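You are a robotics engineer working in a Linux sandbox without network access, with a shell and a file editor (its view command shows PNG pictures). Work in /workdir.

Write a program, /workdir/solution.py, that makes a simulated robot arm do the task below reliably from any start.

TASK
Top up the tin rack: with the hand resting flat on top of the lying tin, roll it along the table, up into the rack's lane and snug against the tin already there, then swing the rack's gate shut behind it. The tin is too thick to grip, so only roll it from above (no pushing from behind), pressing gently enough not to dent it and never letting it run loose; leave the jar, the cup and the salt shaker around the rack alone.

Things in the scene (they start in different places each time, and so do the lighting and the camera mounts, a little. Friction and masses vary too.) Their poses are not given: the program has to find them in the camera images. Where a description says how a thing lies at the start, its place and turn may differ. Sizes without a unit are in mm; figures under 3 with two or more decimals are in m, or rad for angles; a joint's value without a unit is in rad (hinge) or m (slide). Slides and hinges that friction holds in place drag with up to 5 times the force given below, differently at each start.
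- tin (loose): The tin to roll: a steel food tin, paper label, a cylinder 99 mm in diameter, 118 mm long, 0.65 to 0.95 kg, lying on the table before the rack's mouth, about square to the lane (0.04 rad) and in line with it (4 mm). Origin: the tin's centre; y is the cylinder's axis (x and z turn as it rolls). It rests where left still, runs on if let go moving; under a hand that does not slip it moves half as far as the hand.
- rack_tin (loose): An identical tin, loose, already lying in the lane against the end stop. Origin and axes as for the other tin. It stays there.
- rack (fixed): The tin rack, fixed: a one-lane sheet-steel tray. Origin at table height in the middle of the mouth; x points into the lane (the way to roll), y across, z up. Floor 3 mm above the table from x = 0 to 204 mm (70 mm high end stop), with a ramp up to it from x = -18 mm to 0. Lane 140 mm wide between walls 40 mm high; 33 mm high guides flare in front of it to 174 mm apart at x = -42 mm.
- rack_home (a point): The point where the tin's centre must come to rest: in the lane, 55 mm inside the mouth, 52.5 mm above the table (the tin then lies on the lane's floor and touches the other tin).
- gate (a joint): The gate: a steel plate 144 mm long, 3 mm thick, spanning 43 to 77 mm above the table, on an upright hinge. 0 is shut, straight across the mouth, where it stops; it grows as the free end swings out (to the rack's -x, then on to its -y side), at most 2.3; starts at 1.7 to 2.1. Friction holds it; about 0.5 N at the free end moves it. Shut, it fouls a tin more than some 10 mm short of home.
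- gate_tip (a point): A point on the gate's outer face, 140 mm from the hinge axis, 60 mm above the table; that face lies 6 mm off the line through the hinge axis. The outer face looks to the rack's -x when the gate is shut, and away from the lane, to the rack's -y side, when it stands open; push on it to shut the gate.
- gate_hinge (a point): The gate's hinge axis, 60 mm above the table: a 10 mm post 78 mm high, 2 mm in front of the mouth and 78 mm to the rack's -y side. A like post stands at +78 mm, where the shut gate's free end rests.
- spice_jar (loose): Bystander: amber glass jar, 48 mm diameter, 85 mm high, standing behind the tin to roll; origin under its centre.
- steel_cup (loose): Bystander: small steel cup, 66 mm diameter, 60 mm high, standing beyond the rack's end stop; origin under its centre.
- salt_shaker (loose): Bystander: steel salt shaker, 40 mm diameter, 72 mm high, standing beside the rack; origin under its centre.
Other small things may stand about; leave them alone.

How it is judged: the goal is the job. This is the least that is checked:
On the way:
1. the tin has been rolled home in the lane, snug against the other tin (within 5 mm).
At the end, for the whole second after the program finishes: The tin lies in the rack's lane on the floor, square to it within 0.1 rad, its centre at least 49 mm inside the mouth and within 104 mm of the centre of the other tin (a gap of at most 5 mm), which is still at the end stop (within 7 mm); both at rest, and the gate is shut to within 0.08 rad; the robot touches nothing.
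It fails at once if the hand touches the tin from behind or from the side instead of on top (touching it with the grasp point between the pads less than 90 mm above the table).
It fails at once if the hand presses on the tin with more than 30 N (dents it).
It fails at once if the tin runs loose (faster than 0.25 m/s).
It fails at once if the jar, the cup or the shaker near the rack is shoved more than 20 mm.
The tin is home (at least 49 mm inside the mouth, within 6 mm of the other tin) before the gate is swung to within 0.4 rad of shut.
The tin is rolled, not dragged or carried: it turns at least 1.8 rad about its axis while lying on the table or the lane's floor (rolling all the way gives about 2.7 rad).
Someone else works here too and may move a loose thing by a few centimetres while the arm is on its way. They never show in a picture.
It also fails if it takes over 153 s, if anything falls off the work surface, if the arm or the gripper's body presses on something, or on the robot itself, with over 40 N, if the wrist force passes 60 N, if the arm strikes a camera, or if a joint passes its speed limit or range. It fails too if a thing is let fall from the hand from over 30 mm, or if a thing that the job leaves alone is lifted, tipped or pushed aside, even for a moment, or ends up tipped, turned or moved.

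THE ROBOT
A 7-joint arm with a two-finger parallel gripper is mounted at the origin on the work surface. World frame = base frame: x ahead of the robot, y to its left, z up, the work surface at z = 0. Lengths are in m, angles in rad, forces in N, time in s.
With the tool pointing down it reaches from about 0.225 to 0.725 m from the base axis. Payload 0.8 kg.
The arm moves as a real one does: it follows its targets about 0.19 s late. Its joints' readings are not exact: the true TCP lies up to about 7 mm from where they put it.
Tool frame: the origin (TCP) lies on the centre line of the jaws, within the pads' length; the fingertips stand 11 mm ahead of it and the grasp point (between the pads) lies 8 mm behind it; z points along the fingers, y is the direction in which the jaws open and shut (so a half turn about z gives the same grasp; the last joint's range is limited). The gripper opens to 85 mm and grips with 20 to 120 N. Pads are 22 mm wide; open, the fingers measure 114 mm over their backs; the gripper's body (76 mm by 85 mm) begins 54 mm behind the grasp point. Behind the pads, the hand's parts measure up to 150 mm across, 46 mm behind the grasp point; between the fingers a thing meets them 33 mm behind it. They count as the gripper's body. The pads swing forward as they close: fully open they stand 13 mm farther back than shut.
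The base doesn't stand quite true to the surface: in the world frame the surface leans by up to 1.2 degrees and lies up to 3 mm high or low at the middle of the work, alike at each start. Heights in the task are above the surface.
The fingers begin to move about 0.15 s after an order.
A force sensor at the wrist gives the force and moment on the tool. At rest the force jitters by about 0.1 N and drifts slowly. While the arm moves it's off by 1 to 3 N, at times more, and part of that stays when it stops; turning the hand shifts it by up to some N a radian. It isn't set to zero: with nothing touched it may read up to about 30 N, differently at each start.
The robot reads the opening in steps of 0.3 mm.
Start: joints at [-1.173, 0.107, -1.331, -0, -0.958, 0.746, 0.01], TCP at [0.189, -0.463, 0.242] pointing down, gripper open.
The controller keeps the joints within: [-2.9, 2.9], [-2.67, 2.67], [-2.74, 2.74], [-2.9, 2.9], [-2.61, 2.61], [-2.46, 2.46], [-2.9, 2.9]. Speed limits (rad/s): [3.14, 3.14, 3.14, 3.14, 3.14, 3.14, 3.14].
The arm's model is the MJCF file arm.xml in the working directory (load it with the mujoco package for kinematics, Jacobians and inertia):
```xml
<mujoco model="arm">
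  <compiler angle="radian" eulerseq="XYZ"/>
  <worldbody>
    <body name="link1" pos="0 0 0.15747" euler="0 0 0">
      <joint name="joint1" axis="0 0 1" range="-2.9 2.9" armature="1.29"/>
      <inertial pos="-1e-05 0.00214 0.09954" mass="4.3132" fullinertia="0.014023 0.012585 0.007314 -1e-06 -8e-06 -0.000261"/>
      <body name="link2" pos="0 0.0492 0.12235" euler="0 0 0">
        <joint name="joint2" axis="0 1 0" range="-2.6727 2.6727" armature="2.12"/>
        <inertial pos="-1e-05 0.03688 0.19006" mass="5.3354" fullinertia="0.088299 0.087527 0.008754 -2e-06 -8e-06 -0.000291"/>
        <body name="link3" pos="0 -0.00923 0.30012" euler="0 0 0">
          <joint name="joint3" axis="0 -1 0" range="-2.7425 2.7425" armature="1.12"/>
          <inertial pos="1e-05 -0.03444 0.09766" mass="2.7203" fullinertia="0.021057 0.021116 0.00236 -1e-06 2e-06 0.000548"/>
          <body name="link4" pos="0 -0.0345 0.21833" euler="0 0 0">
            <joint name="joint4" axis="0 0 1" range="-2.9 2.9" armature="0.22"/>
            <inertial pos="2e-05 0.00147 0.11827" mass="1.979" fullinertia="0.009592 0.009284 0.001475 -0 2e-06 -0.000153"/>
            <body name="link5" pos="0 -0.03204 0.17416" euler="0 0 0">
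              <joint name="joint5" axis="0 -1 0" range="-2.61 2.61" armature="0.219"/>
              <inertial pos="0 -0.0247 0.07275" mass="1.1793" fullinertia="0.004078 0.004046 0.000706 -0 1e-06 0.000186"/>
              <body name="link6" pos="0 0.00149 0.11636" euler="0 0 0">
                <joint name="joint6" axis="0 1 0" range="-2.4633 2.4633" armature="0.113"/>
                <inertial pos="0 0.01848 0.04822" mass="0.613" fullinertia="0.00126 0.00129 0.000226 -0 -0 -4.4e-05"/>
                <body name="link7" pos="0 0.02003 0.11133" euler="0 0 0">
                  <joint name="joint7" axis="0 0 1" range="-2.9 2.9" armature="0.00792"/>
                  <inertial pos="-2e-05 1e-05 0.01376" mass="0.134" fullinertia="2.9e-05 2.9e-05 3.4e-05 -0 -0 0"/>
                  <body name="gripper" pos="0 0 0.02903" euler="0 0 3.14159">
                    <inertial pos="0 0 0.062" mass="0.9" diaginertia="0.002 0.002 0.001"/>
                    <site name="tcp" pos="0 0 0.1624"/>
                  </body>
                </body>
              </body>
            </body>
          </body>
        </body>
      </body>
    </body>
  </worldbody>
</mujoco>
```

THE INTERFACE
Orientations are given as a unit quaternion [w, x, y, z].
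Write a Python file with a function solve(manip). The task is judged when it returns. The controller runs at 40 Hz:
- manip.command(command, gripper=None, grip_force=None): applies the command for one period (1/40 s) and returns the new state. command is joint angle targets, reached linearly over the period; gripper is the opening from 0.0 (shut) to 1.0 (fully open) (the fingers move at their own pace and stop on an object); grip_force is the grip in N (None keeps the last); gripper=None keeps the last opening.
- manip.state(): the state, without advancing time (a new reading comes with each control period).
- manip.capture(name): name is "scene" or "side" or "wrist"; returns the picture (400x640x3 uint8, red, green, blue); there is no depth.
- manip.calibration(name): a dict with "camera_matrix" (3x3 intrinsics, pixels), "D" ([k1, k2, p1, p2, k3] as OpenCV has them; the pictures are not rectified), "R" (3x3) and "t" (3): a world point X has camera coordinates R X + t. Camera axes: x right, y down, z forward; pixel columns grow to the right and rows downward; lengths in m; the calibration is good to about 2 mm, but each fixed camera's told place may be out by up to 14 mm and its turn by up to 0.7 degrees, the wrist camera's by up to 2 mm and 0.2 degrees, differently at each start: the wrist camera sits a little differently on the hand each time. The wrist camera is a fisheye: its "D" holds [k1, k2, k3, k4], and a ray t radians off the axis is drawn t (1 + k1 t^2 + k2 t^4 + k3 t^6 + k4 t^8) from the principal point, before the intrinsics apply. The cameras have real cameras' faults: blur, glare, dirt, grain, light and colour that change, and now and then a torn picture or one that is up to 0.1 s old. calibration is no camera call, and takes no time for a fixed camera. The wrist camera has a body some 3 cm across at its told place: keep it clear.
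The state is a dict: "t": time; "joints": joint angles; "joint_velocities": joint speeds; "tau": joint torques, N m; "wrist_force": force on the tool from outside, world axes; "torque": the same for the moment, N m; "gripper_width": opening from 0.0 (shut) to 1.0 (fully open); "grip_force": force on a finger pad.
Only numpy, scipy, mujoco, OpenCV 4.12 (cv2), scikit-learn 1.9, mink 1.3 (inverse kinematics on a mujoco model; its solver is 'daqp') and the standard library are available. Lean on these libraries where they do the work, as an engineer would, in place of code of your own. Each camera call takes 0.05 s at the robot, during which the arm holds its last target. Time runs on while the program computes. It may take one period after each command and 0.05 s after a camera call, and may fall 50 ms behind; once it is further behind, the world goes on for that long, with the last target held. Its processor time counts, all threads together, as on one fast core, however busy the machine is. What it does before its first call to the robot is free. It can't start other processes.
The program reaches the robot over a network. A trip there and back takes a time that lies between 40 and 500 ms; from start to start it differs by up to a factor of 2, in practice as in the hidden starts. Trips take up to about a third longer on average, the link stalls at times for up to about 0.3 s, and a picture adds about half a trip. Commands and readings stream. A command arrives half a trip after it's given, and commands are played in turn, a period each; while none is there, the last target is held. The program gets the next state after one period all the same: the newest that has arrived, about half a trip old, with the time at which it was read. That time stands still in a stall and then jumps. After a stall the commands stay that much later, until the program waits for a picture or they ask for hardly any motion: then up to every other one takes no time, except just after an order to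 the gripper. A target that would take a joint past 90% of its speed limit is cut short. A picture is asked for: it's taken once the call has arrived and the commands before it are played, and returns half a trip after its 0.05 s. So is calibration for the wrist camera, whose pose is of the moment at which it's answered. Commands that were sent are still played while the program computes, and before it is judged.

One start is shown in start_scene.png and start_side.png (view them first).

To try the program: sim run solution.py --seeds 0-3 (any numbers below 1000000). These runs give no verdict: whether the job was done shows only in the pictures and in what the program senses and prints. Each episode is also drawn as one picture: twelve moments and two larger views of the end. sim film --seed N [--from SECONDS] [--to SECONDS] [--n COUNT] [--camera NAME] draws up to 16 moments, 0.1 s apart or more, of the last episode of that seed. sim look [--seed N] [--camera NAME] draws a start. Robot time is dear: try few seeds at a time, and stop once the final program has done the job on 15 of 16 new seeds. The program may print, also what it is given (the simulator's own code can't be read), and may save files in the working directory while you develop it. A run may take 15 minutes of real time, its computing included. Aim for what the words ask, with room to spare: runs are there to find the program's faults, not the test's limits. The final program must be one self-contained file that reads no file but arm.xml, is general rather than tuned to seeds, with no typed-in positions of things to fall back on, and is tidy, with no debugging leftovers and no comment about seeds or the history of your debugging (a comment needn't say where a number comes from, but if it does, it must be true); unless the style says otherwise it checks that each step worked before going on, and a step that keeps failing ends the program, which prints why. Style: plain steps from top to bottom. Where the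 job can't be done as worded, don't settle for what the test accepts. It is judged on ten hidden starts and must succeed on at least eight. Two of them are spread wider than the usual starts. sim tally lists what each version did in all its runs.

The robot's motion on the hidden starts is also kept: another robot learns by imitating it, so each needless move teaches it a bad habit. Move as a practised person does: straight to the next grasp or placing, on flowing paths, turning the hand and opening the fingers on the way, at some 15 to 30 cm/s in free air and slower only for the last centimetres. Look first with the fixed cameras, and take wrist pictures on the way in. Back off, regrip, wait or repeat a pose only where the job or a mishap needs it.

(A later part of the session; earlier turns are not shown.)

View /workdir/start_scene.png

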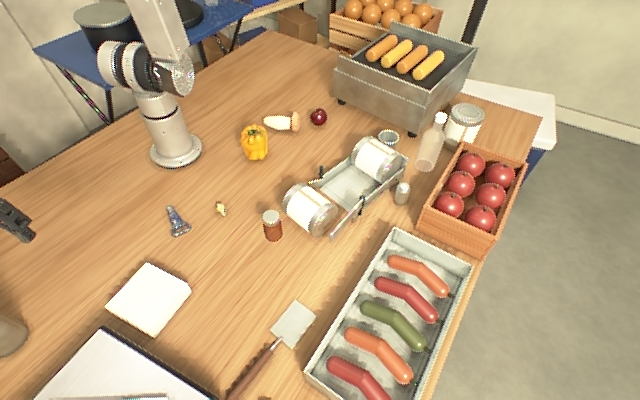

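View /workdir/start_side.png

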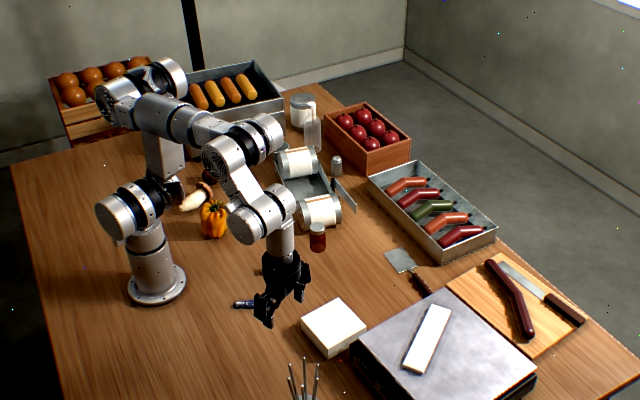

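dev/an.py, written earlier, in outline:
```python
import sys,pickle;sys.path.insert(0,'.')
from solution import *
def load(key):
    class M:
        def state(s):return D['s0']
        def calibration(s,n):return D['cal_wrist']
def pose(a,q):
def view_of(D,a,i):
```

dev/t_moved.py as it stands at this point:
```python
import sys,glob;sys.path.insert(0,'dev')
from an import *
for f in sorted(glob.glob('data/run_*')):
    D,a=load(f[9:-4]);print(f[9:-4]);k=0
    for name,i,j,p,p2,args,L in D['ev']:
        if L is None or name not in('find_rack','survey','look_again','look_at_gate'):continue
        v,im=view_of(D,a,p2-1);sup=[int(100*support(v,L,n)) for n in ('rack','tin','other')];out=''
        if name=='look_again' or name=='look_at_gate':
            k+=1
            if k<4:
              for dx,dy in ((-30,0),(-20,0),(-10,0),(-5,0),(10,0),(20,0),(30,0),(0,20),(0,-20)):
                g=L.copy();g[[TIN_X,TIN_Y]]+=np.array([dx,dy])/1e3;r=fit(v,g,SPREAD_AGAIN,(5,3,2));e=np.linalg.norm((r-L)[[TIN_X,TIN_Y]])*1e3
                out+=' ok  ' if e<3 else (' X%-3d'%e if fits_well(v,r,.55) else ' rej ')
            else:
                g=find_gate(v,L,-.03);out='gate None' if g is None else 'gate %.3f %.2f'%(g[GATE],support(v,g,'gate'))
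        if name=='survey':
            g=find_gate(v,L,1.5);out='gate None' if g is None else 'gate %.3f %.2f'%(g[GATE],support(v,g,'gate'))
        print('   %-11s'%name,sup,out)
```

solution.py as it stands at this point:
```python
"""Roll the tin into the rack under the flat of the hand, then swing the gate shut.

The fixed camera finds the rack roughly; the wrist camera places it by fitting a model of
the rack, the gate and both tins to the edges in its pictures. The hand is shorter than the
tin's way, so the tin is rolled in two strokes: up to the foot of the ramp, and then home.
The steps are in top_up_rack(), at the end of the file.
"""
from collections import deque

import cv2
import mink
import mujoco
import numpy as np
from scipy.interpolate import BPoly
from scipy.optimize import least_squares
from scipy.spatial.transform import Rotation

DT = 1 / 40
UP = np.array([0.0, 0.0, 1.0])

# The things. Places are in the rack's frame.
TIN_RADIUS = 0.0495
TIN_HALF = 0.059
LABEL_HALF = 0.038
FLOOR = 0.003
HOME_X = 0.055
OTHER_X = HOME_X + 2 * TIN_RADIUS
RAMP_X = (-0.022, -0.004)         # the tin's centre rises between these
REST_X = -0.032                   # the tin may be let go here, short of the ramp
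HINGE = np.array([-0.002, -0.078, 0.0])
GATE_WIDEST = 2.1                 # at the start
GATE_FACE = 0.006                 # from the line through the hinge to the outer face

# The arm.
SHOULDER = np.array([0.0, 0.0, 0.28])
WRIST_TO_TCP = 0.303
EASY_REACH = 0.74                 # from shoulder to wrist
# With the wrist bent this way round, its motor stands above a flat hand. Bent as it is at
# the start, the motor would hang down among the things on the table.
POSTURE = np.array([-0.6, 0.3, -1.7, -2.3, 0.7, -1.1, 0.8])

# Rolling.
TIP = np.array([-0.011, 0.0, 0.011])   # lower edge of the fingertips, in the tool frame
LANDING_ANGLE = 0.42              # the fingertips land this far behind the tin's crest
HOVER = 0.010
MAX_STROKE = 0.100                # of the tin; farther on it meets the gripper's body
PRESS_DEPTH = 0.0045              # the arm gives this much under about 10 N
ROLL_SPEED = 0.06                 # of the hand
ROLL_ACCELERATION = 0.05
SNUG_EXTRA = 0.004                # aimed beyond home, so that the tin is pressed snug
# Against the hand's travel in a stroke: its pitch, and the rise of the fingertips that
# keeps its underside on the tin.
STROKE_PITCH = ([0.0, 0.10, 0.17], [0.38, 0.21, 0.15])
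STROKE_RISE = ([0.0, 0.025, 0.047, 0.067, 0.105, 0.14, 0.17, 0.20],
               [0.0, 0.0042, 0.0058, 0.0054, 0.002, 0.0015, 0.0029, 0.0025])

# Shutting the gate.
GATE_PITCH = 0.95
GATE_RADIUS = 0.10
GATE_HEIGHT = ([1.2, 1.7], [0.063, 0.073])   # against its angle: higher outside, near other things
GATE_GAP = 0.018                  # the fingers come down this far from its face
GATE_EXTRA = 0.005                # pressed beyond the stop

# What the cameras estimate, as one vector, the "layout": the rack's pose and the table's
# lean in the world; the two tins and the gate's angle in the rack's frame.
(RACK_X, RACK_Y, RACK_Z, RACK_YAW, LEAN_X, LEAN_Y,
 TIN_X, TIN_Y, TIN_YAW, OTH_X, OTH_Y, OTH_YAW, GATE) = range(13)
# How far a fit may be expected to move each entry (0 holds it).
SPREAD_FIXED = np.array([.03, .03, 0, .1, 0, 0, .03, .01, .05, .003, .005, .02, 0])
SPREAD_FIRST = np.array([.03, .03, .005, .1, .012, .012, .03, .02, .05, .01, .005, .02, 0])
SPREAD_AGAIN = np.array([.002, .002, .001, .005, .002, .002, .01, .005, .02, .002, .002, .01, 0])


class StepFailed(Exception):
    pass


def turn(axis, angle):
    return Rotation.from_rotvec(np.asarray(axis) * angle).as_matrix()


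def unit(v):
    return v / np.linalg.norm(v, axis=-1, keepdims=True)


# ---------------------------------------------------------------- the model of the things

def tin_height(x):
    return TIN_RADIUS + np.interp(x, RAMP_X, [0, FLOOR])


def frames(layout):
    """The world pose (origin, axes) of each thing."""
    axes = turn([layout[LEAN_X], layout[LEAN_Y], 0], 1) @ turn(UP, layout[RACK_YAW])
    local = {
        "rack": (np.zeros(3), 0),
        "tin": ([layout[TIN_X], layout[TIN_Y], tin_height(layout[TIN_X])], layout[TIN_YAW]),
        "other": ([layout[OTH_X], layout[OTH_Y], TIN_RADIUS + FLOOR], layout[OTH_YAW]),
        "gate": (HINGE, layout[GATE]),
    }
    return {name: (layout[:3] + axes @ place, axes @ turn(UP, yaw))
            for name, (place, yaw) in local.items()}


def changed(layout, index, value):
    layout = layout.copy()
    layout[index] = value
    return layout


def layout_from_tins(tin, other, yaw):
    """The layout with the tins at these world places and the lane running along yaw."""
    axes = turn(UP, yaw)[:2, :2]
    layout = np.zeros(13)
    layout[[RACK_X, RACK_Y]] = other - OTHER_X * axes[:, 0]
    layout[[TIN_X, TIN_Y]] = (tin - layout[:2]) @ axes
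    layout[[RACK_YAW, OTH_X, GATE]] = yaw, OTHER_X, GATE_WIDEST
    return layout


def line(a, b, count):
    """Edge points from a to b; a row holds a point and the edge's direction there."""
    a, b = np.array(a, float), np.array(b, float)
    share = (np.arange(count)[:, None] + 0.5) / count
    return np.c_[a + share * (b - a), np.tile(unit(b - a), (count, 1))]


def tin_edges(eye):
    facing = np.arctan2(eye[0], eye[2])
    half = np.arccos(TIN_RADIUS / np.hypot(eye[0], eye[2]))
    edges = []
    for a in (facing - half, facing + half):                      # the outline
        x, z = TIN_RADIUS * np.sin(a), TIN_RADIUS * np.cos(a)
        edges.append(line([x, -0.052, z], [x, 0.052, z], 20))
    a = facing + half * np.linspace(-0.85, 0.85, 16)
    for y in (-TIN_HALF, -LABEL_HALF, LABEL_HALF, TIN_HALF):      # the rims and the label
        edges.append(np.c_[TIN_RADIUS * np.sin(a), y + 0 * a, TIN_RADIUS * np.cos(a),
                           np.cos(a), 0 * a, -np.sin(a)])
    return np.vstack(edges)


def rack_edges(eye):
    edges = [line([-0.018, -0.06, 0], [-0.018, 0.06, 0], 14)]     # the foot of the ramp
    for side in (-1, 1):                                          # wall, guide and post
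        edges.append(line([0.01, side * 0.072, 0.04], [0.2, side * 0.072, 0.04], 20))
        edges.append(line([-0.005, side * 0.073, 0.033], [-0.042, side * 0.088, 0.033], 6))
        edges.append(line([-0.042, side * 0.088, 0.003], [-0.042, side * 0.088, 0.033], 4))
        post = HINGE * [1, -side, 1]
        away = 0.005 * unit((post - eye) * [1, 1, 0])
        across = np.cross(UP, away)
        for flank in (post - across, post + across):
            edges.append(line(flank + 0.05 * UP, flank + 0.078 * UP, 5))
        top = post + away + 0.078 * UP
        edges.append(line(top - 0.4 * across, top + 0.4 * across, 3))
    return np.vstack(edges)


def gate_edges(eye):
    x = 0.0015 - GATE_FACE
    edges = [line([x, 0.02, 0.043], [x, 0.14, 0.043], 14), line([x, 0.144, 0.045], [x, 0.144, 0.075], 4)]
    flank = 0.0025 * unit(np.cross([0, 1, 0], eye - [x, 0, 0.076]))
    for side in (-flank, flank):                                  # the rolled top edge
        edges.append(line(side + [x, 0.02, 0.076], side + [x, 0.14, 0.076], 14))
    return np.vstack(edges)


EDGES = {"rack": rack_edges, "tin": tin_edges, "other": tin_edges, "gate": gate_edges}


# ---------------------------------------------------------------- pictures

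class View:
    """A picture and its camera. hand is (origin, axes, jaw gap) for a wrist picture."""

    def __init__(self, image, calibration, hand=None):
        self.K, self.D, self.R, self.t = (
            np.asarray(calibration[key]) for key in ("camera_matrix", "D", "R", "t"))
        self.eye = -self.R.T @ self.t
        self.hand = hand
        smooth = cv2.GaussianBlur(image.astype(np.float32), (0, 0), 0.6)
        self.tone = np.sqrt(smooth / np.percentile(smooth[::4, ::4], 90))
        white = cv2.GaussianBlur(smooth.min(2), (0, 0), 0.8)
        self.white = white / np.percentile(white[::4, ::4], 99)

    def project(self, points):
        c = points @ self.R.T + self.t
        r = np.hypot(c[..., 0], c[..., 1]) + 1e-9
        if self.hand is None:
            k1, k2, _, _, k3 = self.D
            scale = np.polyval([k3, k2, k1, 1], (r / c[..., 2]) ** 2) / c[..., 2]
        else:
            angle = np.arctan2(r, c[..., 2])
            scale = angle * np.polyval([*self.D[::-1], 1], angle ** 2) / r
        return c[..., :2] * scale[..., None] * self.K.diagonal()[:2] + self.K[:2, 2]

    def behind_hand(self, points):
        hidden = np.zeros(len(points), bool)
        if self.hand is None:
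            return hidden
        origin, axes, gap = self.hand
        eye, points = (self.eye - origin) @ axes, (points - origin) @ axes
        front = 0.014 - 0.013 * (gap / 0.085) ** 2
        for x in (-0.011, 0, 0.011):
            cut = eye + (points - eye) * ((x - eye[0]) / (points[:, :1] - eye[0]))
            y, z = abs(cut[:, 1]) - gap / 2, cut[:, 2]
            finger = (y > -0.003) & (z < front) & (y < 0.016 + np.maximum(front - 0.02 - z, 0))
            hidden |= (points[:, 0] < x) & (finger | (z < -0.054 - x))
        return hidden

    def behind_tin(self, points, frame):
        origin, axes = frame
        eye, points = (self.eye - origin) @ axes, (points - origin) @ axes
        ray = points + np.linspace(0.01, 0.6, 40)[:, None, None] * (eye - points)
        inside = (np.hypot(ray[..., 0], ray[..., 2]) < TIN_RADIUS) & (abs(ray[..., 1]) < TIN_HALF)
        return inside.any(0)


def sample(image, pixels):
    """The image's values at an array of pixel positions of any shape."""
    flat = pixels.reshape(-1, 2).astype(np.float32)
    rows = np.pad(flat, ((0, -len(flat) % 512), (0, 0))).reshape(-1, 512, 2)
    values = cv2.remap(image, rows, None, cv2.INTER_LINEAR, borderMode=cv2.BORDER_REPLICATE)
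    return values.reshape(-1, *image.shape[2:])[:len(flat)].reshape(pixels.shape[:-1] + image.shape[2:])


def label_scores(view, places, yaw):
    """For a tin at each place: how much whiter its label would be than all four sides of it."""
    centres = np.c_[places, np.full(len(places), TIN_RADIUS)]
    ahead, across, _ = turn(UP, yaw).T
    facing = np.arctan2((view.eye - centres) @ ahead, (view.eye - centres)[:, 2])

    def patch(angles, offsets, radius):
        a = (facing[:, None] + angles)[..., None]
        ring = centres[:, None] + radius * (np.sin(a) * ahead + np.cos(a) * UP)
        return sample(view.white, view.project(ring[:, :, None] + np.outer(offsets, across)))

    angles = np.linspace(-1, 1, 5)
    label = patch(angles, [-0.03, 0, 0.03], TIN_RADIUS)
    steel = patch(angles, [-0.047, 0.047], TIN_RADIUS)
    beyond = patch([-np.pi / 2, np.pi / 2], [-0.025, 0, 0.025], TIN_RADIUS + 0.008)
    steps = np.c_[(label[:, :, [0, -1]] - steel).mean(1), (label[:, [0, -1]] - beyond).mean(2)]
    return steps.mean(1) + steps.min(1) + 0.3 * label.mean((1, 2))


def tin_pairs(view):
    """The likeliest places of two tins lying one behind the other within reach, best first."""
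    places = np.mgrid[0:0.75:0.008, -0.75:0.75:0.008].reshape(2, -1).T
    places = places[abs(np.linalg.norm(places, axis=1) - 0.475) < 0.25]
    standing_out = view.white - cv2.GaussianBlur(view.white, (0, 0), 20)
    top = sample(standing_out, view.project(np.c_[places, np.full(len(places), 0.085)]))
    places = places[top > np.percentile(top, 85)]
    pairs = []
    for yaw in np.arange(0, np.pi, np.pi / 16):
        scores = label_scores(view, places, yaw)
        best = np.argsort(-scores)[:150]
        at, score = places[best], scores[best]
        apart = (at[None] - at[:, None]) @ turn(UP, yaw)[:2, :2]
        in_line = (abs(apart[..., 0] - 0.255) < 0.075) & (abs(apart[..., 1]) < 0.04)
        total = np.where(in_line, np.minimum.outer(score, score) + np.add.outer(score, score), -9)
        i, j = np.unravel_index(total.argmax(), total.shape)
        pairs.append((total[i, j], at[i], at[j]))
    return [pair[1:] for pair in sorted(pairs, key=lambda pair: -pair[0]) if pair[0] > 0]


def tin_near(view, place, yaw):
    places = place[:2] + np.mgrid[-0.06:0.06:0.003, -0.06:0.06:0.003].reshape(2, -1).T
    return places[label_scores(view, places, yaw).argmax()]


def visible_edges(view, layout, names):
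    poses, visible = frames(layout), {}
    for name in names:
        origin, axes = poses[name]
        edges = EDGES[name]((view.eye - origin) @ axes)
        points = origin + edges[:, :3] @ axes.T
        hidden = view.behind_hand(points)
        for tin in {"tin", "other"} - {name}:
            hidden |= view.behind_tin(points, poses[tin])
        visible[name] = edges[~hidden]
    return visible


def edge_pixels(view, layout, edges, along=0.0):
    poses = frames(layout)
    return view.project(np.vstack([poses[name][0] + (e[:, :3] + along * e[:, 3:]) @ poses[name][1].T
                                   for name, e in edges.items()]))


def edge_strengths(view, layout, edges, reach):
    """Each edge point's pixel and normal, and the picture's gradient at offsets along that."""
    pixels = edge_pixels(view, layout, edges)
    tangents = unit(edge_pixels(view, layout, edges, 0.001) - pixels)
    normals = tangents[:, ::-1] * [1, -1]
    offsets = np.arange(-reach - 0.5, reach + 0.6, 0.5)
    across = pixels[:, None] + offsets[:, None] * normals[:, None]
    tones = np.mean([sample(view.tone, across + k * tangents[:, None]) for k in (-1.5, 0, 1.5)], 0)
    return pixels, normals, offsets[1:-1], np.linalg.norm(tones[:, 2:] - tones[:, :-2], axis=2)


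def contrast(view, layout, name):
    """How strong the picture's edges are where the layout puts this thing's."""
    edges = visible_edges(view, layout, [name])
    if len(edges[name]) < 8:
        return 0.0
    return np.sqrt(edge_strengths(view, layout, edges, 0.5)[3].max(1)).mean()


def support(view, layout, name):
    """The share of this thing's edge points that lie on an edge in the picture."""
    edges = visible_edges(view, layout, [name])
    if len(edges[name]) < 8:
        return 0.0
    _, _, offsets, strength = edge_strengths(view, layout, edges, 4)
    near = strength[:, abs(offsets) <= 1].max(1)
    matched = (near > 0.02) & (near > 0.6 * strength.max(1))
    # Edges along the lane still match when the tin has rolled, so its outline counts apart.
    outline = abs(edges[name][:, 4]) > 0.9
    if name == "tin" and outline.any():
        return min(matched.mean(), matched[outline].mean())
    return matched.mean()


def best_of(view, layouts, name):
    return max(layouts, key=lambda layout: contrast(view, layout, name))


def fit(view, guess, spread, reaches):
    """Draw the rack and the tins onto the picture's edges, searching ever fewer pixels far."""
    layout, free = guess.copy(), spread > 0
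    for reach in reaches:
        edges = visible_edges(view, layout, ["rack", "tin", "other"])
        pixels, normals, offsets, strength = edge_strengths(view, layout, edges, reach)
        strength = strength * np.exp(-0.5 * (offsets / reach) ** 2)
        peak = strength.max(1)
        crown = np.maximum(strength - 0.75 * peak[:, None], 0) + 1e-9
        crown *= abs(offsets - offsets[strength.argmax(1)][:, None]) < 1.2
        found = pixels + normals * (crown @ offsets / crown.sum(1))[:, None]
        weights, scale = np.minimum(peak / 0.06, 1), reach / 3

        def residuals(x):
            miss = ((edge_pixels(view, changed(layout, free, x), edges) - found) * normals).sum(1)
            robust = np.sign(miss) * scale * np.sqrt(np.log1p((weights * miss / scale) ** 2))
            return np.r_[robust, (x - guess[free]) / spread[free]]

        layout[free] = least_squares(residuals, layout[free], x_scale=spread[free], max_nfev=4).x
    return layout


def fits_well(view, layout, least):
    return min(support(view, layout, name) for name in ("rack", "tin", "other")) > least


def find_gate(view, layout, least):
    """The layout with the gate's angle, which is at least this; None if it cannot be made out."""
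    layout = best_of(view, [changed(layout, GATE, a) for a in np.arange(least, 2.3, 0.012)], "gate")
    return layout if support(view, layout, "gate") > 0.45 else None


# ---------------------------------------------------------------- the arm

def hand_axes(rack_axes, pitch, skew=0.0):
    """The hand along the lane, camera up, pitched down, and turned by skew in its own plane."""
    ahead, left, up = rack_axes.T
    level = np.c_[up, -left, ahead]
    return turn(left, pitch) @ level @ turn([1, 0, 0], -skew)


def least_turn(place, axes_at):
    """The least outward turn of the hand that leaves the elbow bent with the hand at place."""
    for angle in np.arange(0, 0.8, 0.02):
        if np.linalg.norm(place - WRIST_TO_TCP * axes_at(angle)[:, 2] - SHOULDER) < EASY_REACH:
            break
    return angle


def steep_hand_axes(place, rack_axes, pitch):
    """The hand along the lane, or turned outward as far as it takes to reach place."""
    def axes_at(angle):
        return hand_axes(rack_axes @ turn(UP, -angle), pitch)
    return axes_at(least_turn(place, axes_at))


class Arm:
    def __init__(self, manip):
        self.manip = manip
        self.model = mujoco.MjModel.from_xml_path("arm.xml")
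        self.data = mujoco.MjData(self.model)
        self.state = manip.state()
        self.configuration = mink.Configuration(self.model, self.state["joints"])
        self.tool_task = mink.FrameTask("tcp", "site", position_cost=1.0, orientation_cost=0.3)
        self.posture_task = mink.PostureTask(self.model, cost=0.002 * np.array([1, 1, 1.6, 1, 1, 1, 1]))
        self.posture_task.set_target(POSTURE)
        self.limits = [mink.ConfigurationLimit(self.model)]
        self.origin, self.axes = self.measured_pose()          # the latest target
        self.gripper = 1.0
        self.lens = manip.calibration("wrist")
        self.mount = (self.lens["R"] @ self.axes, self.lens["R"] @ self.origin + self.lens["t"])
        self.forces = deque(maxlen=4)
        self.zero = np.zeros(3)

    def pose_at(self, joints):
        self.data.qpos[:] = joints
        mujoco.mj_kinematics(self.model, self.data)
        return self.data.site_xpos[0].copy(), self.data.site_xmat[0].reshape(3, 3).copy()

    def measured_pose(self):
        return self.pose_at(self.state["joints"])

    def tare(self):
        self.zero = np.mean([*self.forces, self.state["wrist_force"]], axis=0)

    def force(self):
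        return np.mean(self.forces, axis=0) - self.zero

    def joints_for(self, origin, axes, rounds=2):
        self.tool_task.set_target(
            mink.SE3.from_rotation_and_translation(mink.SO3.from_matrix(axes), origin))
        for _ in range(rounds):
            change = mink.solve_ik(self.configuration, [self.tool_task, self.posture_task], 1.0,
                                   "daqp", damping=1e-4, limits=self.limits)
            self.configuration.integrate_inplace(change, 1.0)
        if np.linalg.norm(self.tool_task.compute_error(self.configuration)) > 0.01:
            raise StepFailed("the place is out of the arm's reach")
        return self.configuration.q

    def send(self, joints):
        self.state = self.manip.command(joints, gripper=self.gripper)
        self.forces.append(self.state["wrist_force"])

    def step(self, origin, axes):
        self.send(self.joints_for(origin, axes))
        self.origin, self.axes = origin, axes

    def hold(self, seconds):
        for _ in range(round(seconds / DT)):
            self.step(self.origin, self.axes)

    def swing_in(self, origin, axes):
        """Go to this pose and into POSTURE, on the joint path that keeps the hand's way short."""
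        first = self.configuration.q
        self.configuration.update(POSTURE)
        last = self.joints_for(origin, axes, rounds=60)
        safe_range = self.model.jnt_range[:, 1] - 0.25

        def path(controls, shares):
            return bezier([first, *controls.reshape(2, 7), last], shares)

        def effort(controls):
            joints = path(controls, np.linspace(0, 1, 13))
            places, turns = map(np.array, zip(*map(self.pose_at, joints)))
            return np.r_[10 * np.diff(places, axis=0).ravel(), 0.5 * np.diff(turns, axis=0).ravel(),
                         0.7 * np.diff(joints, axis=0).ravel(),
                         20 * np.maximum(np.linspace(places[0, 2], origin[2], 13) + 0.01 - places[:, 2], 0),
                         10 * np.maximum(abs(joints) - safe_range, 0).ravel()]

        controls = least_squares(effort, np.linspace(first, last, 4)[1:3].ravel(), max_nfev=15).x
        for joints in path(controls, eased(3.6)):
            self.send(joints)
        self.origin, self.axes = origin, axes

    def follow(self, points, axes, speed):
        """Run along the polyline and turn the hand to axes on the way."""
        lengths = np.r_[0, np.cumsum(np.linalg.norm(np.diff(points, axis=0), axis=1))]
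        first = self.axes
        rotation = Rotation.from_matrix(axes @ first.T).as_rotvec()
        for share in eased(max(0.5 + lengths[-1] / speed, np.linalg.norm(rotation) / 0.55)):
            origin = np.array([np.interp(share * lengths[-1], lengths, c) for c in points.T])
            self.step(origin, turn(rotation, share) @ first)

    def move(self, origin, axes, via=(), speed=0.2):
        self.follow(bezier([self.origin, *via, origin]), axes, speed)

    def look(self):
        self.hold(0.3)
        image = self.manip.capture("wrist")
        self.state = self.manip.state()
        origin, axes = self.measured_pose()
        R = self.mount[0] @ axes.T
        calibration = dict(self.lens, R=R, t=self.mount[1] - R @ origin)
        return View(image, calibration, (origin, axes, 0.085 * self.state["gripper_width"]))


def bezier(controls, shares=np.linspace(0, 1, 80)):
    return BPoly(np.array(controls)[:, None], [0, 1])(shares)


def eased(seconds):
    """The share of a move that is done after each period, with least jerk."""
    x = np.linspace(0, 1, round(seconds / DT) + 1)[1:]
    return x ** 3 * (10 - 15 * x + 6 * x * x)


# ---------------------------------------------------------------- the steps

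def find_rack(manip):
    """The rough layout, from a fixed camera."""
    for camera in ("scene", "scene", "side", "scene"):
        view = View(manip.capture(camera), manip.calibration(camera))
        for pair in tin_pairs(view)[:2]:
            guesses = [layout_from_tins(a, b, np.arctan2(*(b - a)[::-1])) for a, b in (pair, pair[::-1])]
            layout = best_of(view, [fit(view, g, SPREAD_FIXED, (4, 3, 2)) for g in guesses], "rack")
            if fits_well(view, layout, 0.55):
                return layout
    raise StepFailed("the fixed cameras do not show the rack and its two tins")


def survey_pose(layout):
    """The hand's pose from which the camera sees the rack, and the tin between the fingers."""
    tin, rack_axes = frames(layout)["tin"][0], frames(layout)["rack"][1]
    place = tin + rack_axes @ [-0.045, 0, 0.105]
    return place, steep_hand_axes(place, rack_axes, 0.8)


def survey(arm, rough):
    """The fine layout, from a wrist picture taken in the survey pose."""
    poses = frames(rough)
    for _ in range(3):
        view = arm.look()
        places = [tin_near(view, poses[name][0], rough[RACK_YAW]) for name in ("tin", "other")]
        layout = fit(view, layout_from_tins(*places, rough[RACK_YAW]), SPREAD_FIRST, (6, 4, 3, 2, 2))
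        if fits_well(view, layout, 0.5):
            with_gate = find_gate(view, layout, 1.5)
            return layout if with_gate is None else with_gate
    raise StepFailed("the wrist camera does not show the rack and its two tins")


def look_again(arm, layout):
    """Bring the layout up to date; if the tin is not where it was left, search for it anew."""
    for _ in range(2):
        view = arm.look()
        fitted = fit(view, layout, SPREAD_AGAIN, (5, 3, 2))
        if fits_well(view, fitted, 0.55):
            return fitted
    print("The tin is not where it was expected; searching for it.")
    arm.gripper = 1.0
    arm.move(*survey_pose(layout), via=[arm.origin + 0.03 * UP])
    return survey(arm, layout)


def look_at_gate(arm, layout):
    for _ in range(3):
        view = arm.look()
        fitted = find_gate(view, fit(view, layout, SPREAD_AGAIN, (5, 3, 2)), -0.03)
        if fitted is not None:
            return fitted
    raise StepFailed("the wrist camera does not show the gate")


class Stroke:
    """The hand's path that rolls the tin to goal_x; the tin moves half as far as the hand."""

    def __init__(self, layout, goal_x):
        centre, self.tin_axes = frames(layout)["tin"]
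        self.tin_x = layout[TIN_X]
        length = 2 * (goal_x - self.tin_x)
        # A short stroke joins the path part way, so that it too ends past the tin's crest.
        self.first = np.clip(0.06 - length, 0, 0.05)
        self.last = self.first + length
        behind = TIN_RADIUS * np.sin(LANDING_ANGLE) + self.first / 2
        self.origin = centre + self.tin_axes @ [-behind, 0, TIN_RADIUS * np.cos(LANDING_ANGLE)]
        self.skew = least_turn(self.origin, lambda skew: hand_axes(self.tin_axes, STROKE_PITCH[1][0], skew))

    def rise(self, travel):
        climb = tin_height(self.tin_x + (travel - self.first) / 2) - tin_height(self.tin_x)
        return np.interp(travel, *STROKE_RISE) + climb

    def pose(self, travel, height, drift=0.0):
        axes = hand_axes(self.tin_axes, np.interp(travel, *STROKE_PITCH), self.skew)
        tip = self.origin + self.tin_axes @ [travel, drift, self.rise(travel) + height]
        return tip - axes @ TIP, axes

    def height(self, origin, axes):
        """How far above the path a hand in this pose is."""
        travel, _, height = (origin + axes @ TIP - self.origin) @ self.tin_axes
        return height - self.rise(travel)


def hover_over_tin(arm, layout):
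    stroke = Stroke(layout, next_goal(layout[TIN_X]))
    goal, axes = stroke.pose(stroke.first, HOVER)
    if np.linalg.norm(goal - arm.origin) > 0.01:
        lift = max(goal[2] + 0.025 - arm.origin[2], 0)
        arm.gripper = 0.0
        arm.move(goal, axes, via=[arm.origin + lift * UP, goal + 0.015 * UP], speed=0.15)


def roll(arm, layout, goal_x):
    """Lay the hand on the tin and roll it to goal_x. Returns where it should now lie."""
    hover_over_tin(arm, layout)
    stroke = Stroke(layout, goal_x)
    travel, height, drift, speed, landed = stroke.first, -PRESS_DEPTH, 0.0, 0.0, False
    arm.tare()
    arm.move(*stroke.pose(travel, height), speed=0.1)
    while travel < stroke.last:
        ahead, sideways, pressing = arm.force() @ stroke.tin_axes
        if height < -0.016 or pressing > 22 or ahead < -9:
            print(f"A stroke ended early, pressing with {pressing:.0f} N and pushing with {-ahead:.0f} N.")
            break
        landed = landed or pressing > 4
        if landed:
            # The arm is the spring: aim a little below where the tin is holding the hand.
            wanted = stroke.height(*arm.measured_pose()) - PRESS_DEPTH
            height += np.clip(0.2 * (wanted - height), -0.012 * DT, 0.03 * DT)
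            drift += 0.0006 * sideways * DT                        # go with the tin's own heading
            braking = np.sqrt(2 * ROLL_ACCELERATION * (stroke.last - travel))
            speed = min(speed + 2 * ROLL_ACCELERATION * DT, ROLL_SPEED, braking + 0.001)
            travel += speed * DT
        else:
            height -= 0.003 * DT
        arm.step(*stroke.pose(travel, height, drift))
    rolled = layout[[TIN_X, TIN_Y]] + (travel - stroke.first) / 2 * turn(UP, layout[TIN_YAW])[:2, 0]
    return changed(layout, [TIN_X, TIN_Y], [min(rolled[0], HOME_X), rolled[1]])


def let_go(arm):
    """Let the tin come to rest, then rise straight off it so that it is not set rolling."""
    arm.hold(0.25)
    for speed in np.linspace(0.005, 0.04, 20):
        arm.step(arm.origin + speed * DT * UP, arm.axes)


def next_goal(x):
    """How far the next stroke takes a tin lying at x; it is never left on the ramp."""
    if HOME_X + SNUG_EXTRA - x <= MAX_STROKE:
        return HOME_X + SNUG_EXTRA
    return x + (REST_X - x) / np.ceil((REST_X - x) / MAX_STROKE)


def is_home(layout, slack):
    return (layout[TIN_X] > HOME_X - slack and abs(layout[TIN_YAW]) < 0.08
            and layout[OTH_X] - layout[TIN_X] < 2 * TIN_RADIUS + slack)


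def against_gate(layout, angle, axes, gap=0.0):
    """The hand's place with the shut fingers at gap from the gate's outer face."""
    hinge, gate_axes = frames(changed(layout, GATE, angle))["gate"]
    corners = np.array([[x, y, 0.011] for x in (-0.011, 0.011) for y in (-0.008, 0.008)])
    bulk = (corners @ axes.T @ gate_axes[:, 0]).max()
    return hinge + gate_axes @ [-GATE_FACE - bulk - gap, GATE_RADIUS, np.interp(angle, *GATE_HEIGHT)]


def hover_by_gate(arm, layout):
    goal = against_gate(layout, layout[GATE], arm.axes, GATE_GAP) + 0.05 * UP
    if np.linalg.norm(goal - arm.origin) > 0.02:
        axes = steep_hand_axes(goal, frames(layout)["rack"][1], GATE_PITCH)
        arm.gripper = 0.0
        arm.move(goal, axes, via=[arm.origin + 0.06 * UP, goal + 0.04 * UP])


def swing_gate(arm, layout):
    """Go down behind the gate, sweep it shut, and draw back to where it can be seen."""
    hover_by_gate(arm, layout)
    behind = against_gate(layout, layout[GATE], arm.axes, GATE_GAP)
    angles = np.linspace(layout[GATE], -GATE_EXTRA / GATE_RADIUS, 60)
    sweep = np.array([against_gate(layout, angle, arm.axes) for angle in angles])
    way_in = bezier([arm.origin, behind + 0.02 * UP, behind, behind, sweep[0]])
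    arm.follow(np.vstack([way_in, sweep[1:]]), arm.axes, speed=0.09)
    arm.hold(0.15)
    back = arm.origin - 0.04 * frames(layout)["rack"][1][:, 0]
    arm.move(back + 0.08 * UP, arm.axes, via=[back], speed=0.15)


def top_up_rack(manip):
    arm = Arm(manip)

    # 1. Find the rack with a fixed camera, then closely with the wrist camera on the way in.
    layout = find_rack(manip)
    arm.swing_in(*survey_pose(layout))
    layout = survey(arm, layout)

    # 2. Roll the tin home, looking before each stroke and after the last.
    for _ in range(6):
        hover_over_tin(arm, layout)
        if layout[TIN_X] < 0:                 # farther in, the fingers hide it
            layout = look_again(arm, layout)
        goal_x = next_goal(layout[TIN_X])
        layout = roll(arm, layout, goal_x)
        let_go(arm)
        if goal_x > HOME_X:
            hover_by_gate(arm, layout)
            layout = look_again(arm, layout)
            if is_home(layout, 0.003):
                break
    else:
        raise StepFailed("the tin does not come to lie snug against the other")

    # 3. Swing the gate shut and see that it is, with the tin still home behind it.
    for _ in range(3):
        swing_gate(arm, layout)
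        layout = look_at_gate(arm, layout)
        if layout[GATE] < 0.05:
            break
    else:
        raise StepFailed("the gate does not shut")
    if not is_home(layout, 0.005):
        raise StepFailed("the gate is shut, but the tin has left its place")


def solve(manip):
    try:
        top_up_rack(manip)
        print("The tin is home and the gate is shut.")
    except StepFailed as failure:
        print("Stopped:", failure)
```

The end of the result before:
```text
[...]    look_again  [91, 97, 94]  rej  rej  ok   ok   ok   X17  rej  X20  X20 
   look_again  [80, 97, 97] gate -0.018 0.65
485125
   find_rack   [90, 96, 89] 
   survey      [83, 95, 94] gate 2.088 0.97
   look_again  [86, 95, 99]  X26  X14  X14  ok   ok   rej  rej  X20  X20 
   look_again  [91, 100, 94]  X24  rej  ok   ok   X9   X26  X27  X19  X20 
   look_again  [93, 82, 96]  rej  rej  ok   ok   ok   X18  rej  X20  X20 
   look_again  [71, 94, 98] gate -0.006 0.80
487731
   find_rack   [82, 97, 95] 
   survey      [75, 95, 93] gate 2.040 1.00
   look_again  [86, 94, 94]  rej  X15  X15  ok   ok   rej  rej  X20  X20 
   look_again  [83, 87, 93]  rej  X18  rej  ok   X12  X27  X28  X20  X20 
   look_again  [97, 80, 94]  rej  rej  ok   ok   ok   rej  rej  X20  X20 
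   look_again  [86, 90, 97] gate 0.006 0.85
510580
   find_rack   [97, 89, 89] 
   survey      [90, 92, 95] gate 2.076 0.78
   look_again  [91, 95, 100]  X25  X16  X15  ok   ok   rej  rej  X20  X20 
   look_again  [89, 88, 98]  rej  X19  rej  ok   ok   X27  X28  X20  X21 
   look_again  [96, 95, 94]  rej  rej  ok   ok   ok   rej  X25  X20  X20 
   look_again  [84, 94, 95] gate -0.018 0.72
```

```bash
cd /workdir; cat > dev/t_moved2.py <<'E'
import sys,glob,time;sys.path.insert(0,'dev')
from an import *
np.set_printoptions(precision=2)
def ratio(v,L):
    sh=np.r_[np.arange(-.04,-.007,.0015),np.arange(.008,.04,.0015)]
    c=[changed(L,i,L[i]+s) for i in (TIN_X,TIN_Y) for s in sh if i==TIN_Y or L[i]+s<HOME_X+.003]
    return max(contrast(v,x,'tin') for x in c)/contrast(v,L,'tin')
for f in sorted(glob.glob('data/run_*')):
    D,a=load(f[9:-4]);k=0
    for name,i,j,p,p2,args,L in D['ev']:
        if L is None or name!='look_again':continue
        v,im=view_of(D,a,p2-1);k+=1
        if k>3:continue
        t=time.process_time();out='%.2f |'%ratio(v,L);t=time.process_time()-t
        for dx,dy in ((-30,0),(-20,0),(-10,0),(10,0),(20,0),(30,0),(0,20),(0,-20),(0,10),(-15,20),(15,-20)):
            g=L.copy();g[[TIN_X,TIN_Y]]+=np.array([dx,dy])/1e3;r=fit(v,g,SPREAD_AGAIN,(5,3,2));e=np.linalg.norm((r-L)[[TIN_X,TIN_Y]])*1e3
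            out+='  ok  ' if e<4 else (' %.2f '%ratio(v,r) if fits_well(v,r,.55) else ' rej  ')
        print(f[9:-4],k,out,round(t,2))
E
python dev/t_moved2.py | sort -k2,2
```

```text
434720 1 0.91 | 1.47  1.16  1.15   ok   rej   rej   1.08  1.27  1.22  1.30  rej   0.12
440080 1 0.94 | rej   1.23  1.23  rej   rej   rej   1.22  1.07  1.25  1.27  rej   0.08
447072 1 0.87 | rej   1.23  1.21   ok   rej   rej   rej   1.24  1.07  1.25  rej   0.1
447490 1 0.84 | rej   1.16   ok    ok   rej   rej   1.11  1.19  1.57  1.25  rej   0.07
462148 1 0.87 | rej   1.02  1.06   ok   rej   rej   1.14  1.20   ok   1.12  rej   0.12
463670 1 0.83 | rej   1.25  1.21   ok   rej   rej   1.27  1.28  1.00  1.24  rej   0.11
474192 1 0.99 | rej   0.99  0.98  rej   rej   rej   1.30  1.19  1.26  rej   rej   0.11
475473 1 0.97 | rej   1.26  1.23  rej   rej   rej   1.25  1.03  1.23  1.23  rej   0.1
477083 1 1.03 | rej   0.86  0.88   ok   rej   rej   1.19  rej   1.31  1.19  rej   0.1
477240 1 0.87 | rej   1.17  1.14   ok   rej   rej   1.26  1.28  0.98  1.19  rej   0.12
485125 1 0.90 | 1.41  1.18  1.18   ok   rej   rej   1.15  1.13  1.19  1.30  rej   0.09
487731 1 0.87 | rej   1.12  1.12   ok   rej   rej   1.12  1.25  1.02  1.09  rej   0.11
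510580 1 0.82 | 1.43  1.23  1.22   ok   rej   rej   1.20  1.23  1.33  1.31  rej   0.11
434720 2 0.92 | rej   rej    ok   1.42  1.02  1.00  1.13  1.10  1.12  rej   rej   0.13
440080 2 0.88 | rej   1.82  rej   rej   1.72  1.34  1.22  1.14  1.20  rej   1.67  0.1
447072 2 0.88 | rej   rej    ok   rej   1.63  1.15  1.40  1.12  1.08  rej   rej   0.1
447490 2 0.85 | rej   rej    ok   1.54  1.40  1.40  1.18  1.10  1.27  rej   1.76  0.11
462148 2 0.85 | rej   rej    ok   1.69  1.42  1.41  1.17  1.16  1.52  rej   1.89  0.07
463670 2 0.92 | rej   rej    ok   rej   rej   1.31  1.31  1.08  1.50  rej   rej   0.1
474192 2 0.90 | rej   rej   rej   rej   rej   1.17  1.32  1.12  1.39  rej   rej   0.13
475473 2 0.77 | rej   1.63  rej    ok   1.82  1.44  1.28  1.36  1.58  rej   1.60  0.12
477083 2 0.83 | rej   rej   rej   1.99  rej   1.20  1.24  1.18  1.20  1.21  rej   0.12
477240 2 0.80 | rej   1.41   ok   rej   2.12  1.37  1.25  1.25  1.21  rej   rej   0.11
485125 2 0.85 | 1.69  rej    ok   1.83  1.48  1.55  1.15  1.13  1.14  rej   2.15  0.12
487731 2 0.84 | rej   1.49  rej   2.04  1.34  1.30  1.18  1.22  1.19  rej   rej   0.1
510580 2 0.86 | rej   1.62  rej    ok   1.36  1.36  1.27  1.17  1.15  rej   2.04  0.1
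434720 3 0.92 | rej   rej    ok    ok   1.63  rej   1.25  1.09   ok   rej   rej   0.07
440080 3 0.88 | rej   rej    ok    ok   1.47  rej   1.23  1.13   ok   rej   1.39  0.09
447072 3 0.86 | rej   rej    ok   rej   rej   rej   1.28  1.16   ok   rej   rej   0.09
447490 3 0.84 | rej   rej    ok    ok   rej   rej   1.32  1.20   ok   rej   rej   0.11
462148 3 0.82 | rej   rej   rej    ok   1.51  rej   1.28  1.21   ok   rej   rej   0.11
463670 3 0.84 | rej   rej    ok    ok   1.67  rej   1.23  1.17   ok   rej   1.55  0.09
474192 3 0.86 | rej   rej    ok    ok   rej   rej   1.31  1.14   ok   rej   1.13  0.09
475473 3 0.96 | rej   rej    ok    ok   rej   1.62  1.21  1.04   ok   rej   rej   0.09
477083 3 0.83 | 1.91  1.62   ok    ok   rej   rej   1.33  1.19   ok   rej   rej   0.1
477240 3 0.84 | rej   rej    ok    ok   1.68  rej   1.23  1.20   ok   rej   1.44  0.1
485125 3 0.80 | rej   rej    ok    ok   1.56  rej   1.27  1.23   ok   rej   1.51  0.1
487731 3 0.79 | rej   rej    ok    ok   rej   rej   1.28  1.26   ok   rej   rej   0.1
510580 3 0.85 | rej   rej    ok    ok   rej   1.85  1.26  1.17   ok   rej   1.64  0.1
```

```bash
cd /workdir; python - <<'E'
s=open('solution.py').read()
def rep(a,b):
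    global s
    assert a in s,a
    s=s.replace(a,b)
rep('''def find_gate(''','''def tin_has_rival(view, layout):
    """Whether the picture speaks for a tin a few centimetres from the layout's."""
    shifts = np.r_[np.arange(-0.04, -0.007, 0.0015), np.arange(0.008, 0.04, 0.0015)]
    rivals = [changed(layout, index, layout[index] + shift) for index in (TIN_X, TIN_Y) for shift in shifts]
    best = max(contrast(view, rival, "tin") for rival in rivals if rival[TIN_X] < HOME_X + 0.008)
    return best > 1.08 * contrast(view, layout, "tin")


def find_gate(''')
rep("if fits_well(view, fitted, 0.55):","if fits_well(view, fitted, 0.5) and not tin_has_rival(view, fitted):")
open('solution.py','w').write(s)
E
cat > dev/inject.py <<'E'

_n={'s':0,'r':0,'g':0};_s0,_r0,_g0=survey,roll,swing_gate
def survey(arm,l):
    L=_s0(arm,l);_n['s']+=1
    if _n['s']==1:L=changed(L,[TIN_X,TIN_Y],L[[TIN_X,TIN_Y]]+[-.02,.015])
    return L
def roll(arm,l,g):
    if g>HOME_X and not _n['r']:
        _n['r']=1;return changed(_r0(arm,l,.046),TIN_X,HOME_X)
    return _r0(arm,l,g)
def swing_gate(arm,l):
    global GATE_EXTRA
    GATE_EXTRA=.005 if _n['g'] else -.025;_n['g']=1;_g0(arm,l)
E
cat solution.py dev/inject.py dev/rec.py > dev/ti.py; sim run dev/ti.py --seeds 15 | tee /tmp/last.txt; python dev/an.py $(grep -o 'key [0-9]*' /tmp/last.txt | cut -d' ' -f2); cp $(grep -o '/workdir/pics/film.*png' /tmp/last.txt) pics/c.png
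```

View /workdir/pics/c.png

```text
seed 15: stopped at 7.33 s: the program stopped with an error, or used up its computing time (7.33 s, 0.28 s of it while the program computed)
  peaks (forces smoothed over 0.04 s; joint_speed as a share of its limit): {'wrist_N': 0.7, 'joint_speed': 0.6}
  printed:
    Traceback (most recent call last):
      File "/workdir/dev/ti.py", line 752, in solve
        try:_solve(_Rec(m))
            ~~~~~~^^^^^^^^^
      File "/workdir/dev/ti.py", line 709, in solve
        top_up_rack(manip)
        ~~~~~~~~~~~^^^^^^^
      File "/workdir/dev/ti.py", line 677, in top_up_rack
        layout = survey(arm, layout)
      File "/workdir/dev/ti.py", line 744, in g
        r=f(*a,**k);return r
      File "/workdir/dev/ti.py", line 716, in survey
        L=_s0(arm,l);_n['s']+=1
                     ~~^^^^^
    TypeError: string indices must be integers, not 'str'
    key 487328
seed 15 drawn, picture: /workdir/pics/film_23_15.png
1 run
487328
  find_rack  1 [ 503.2   97.4    0.  1332.2    0.     0.   -97.5   -3.3  -22.4  152.7   -3.3    3.2 2100. ] [92 91 95 71]
  FAILED survey
```

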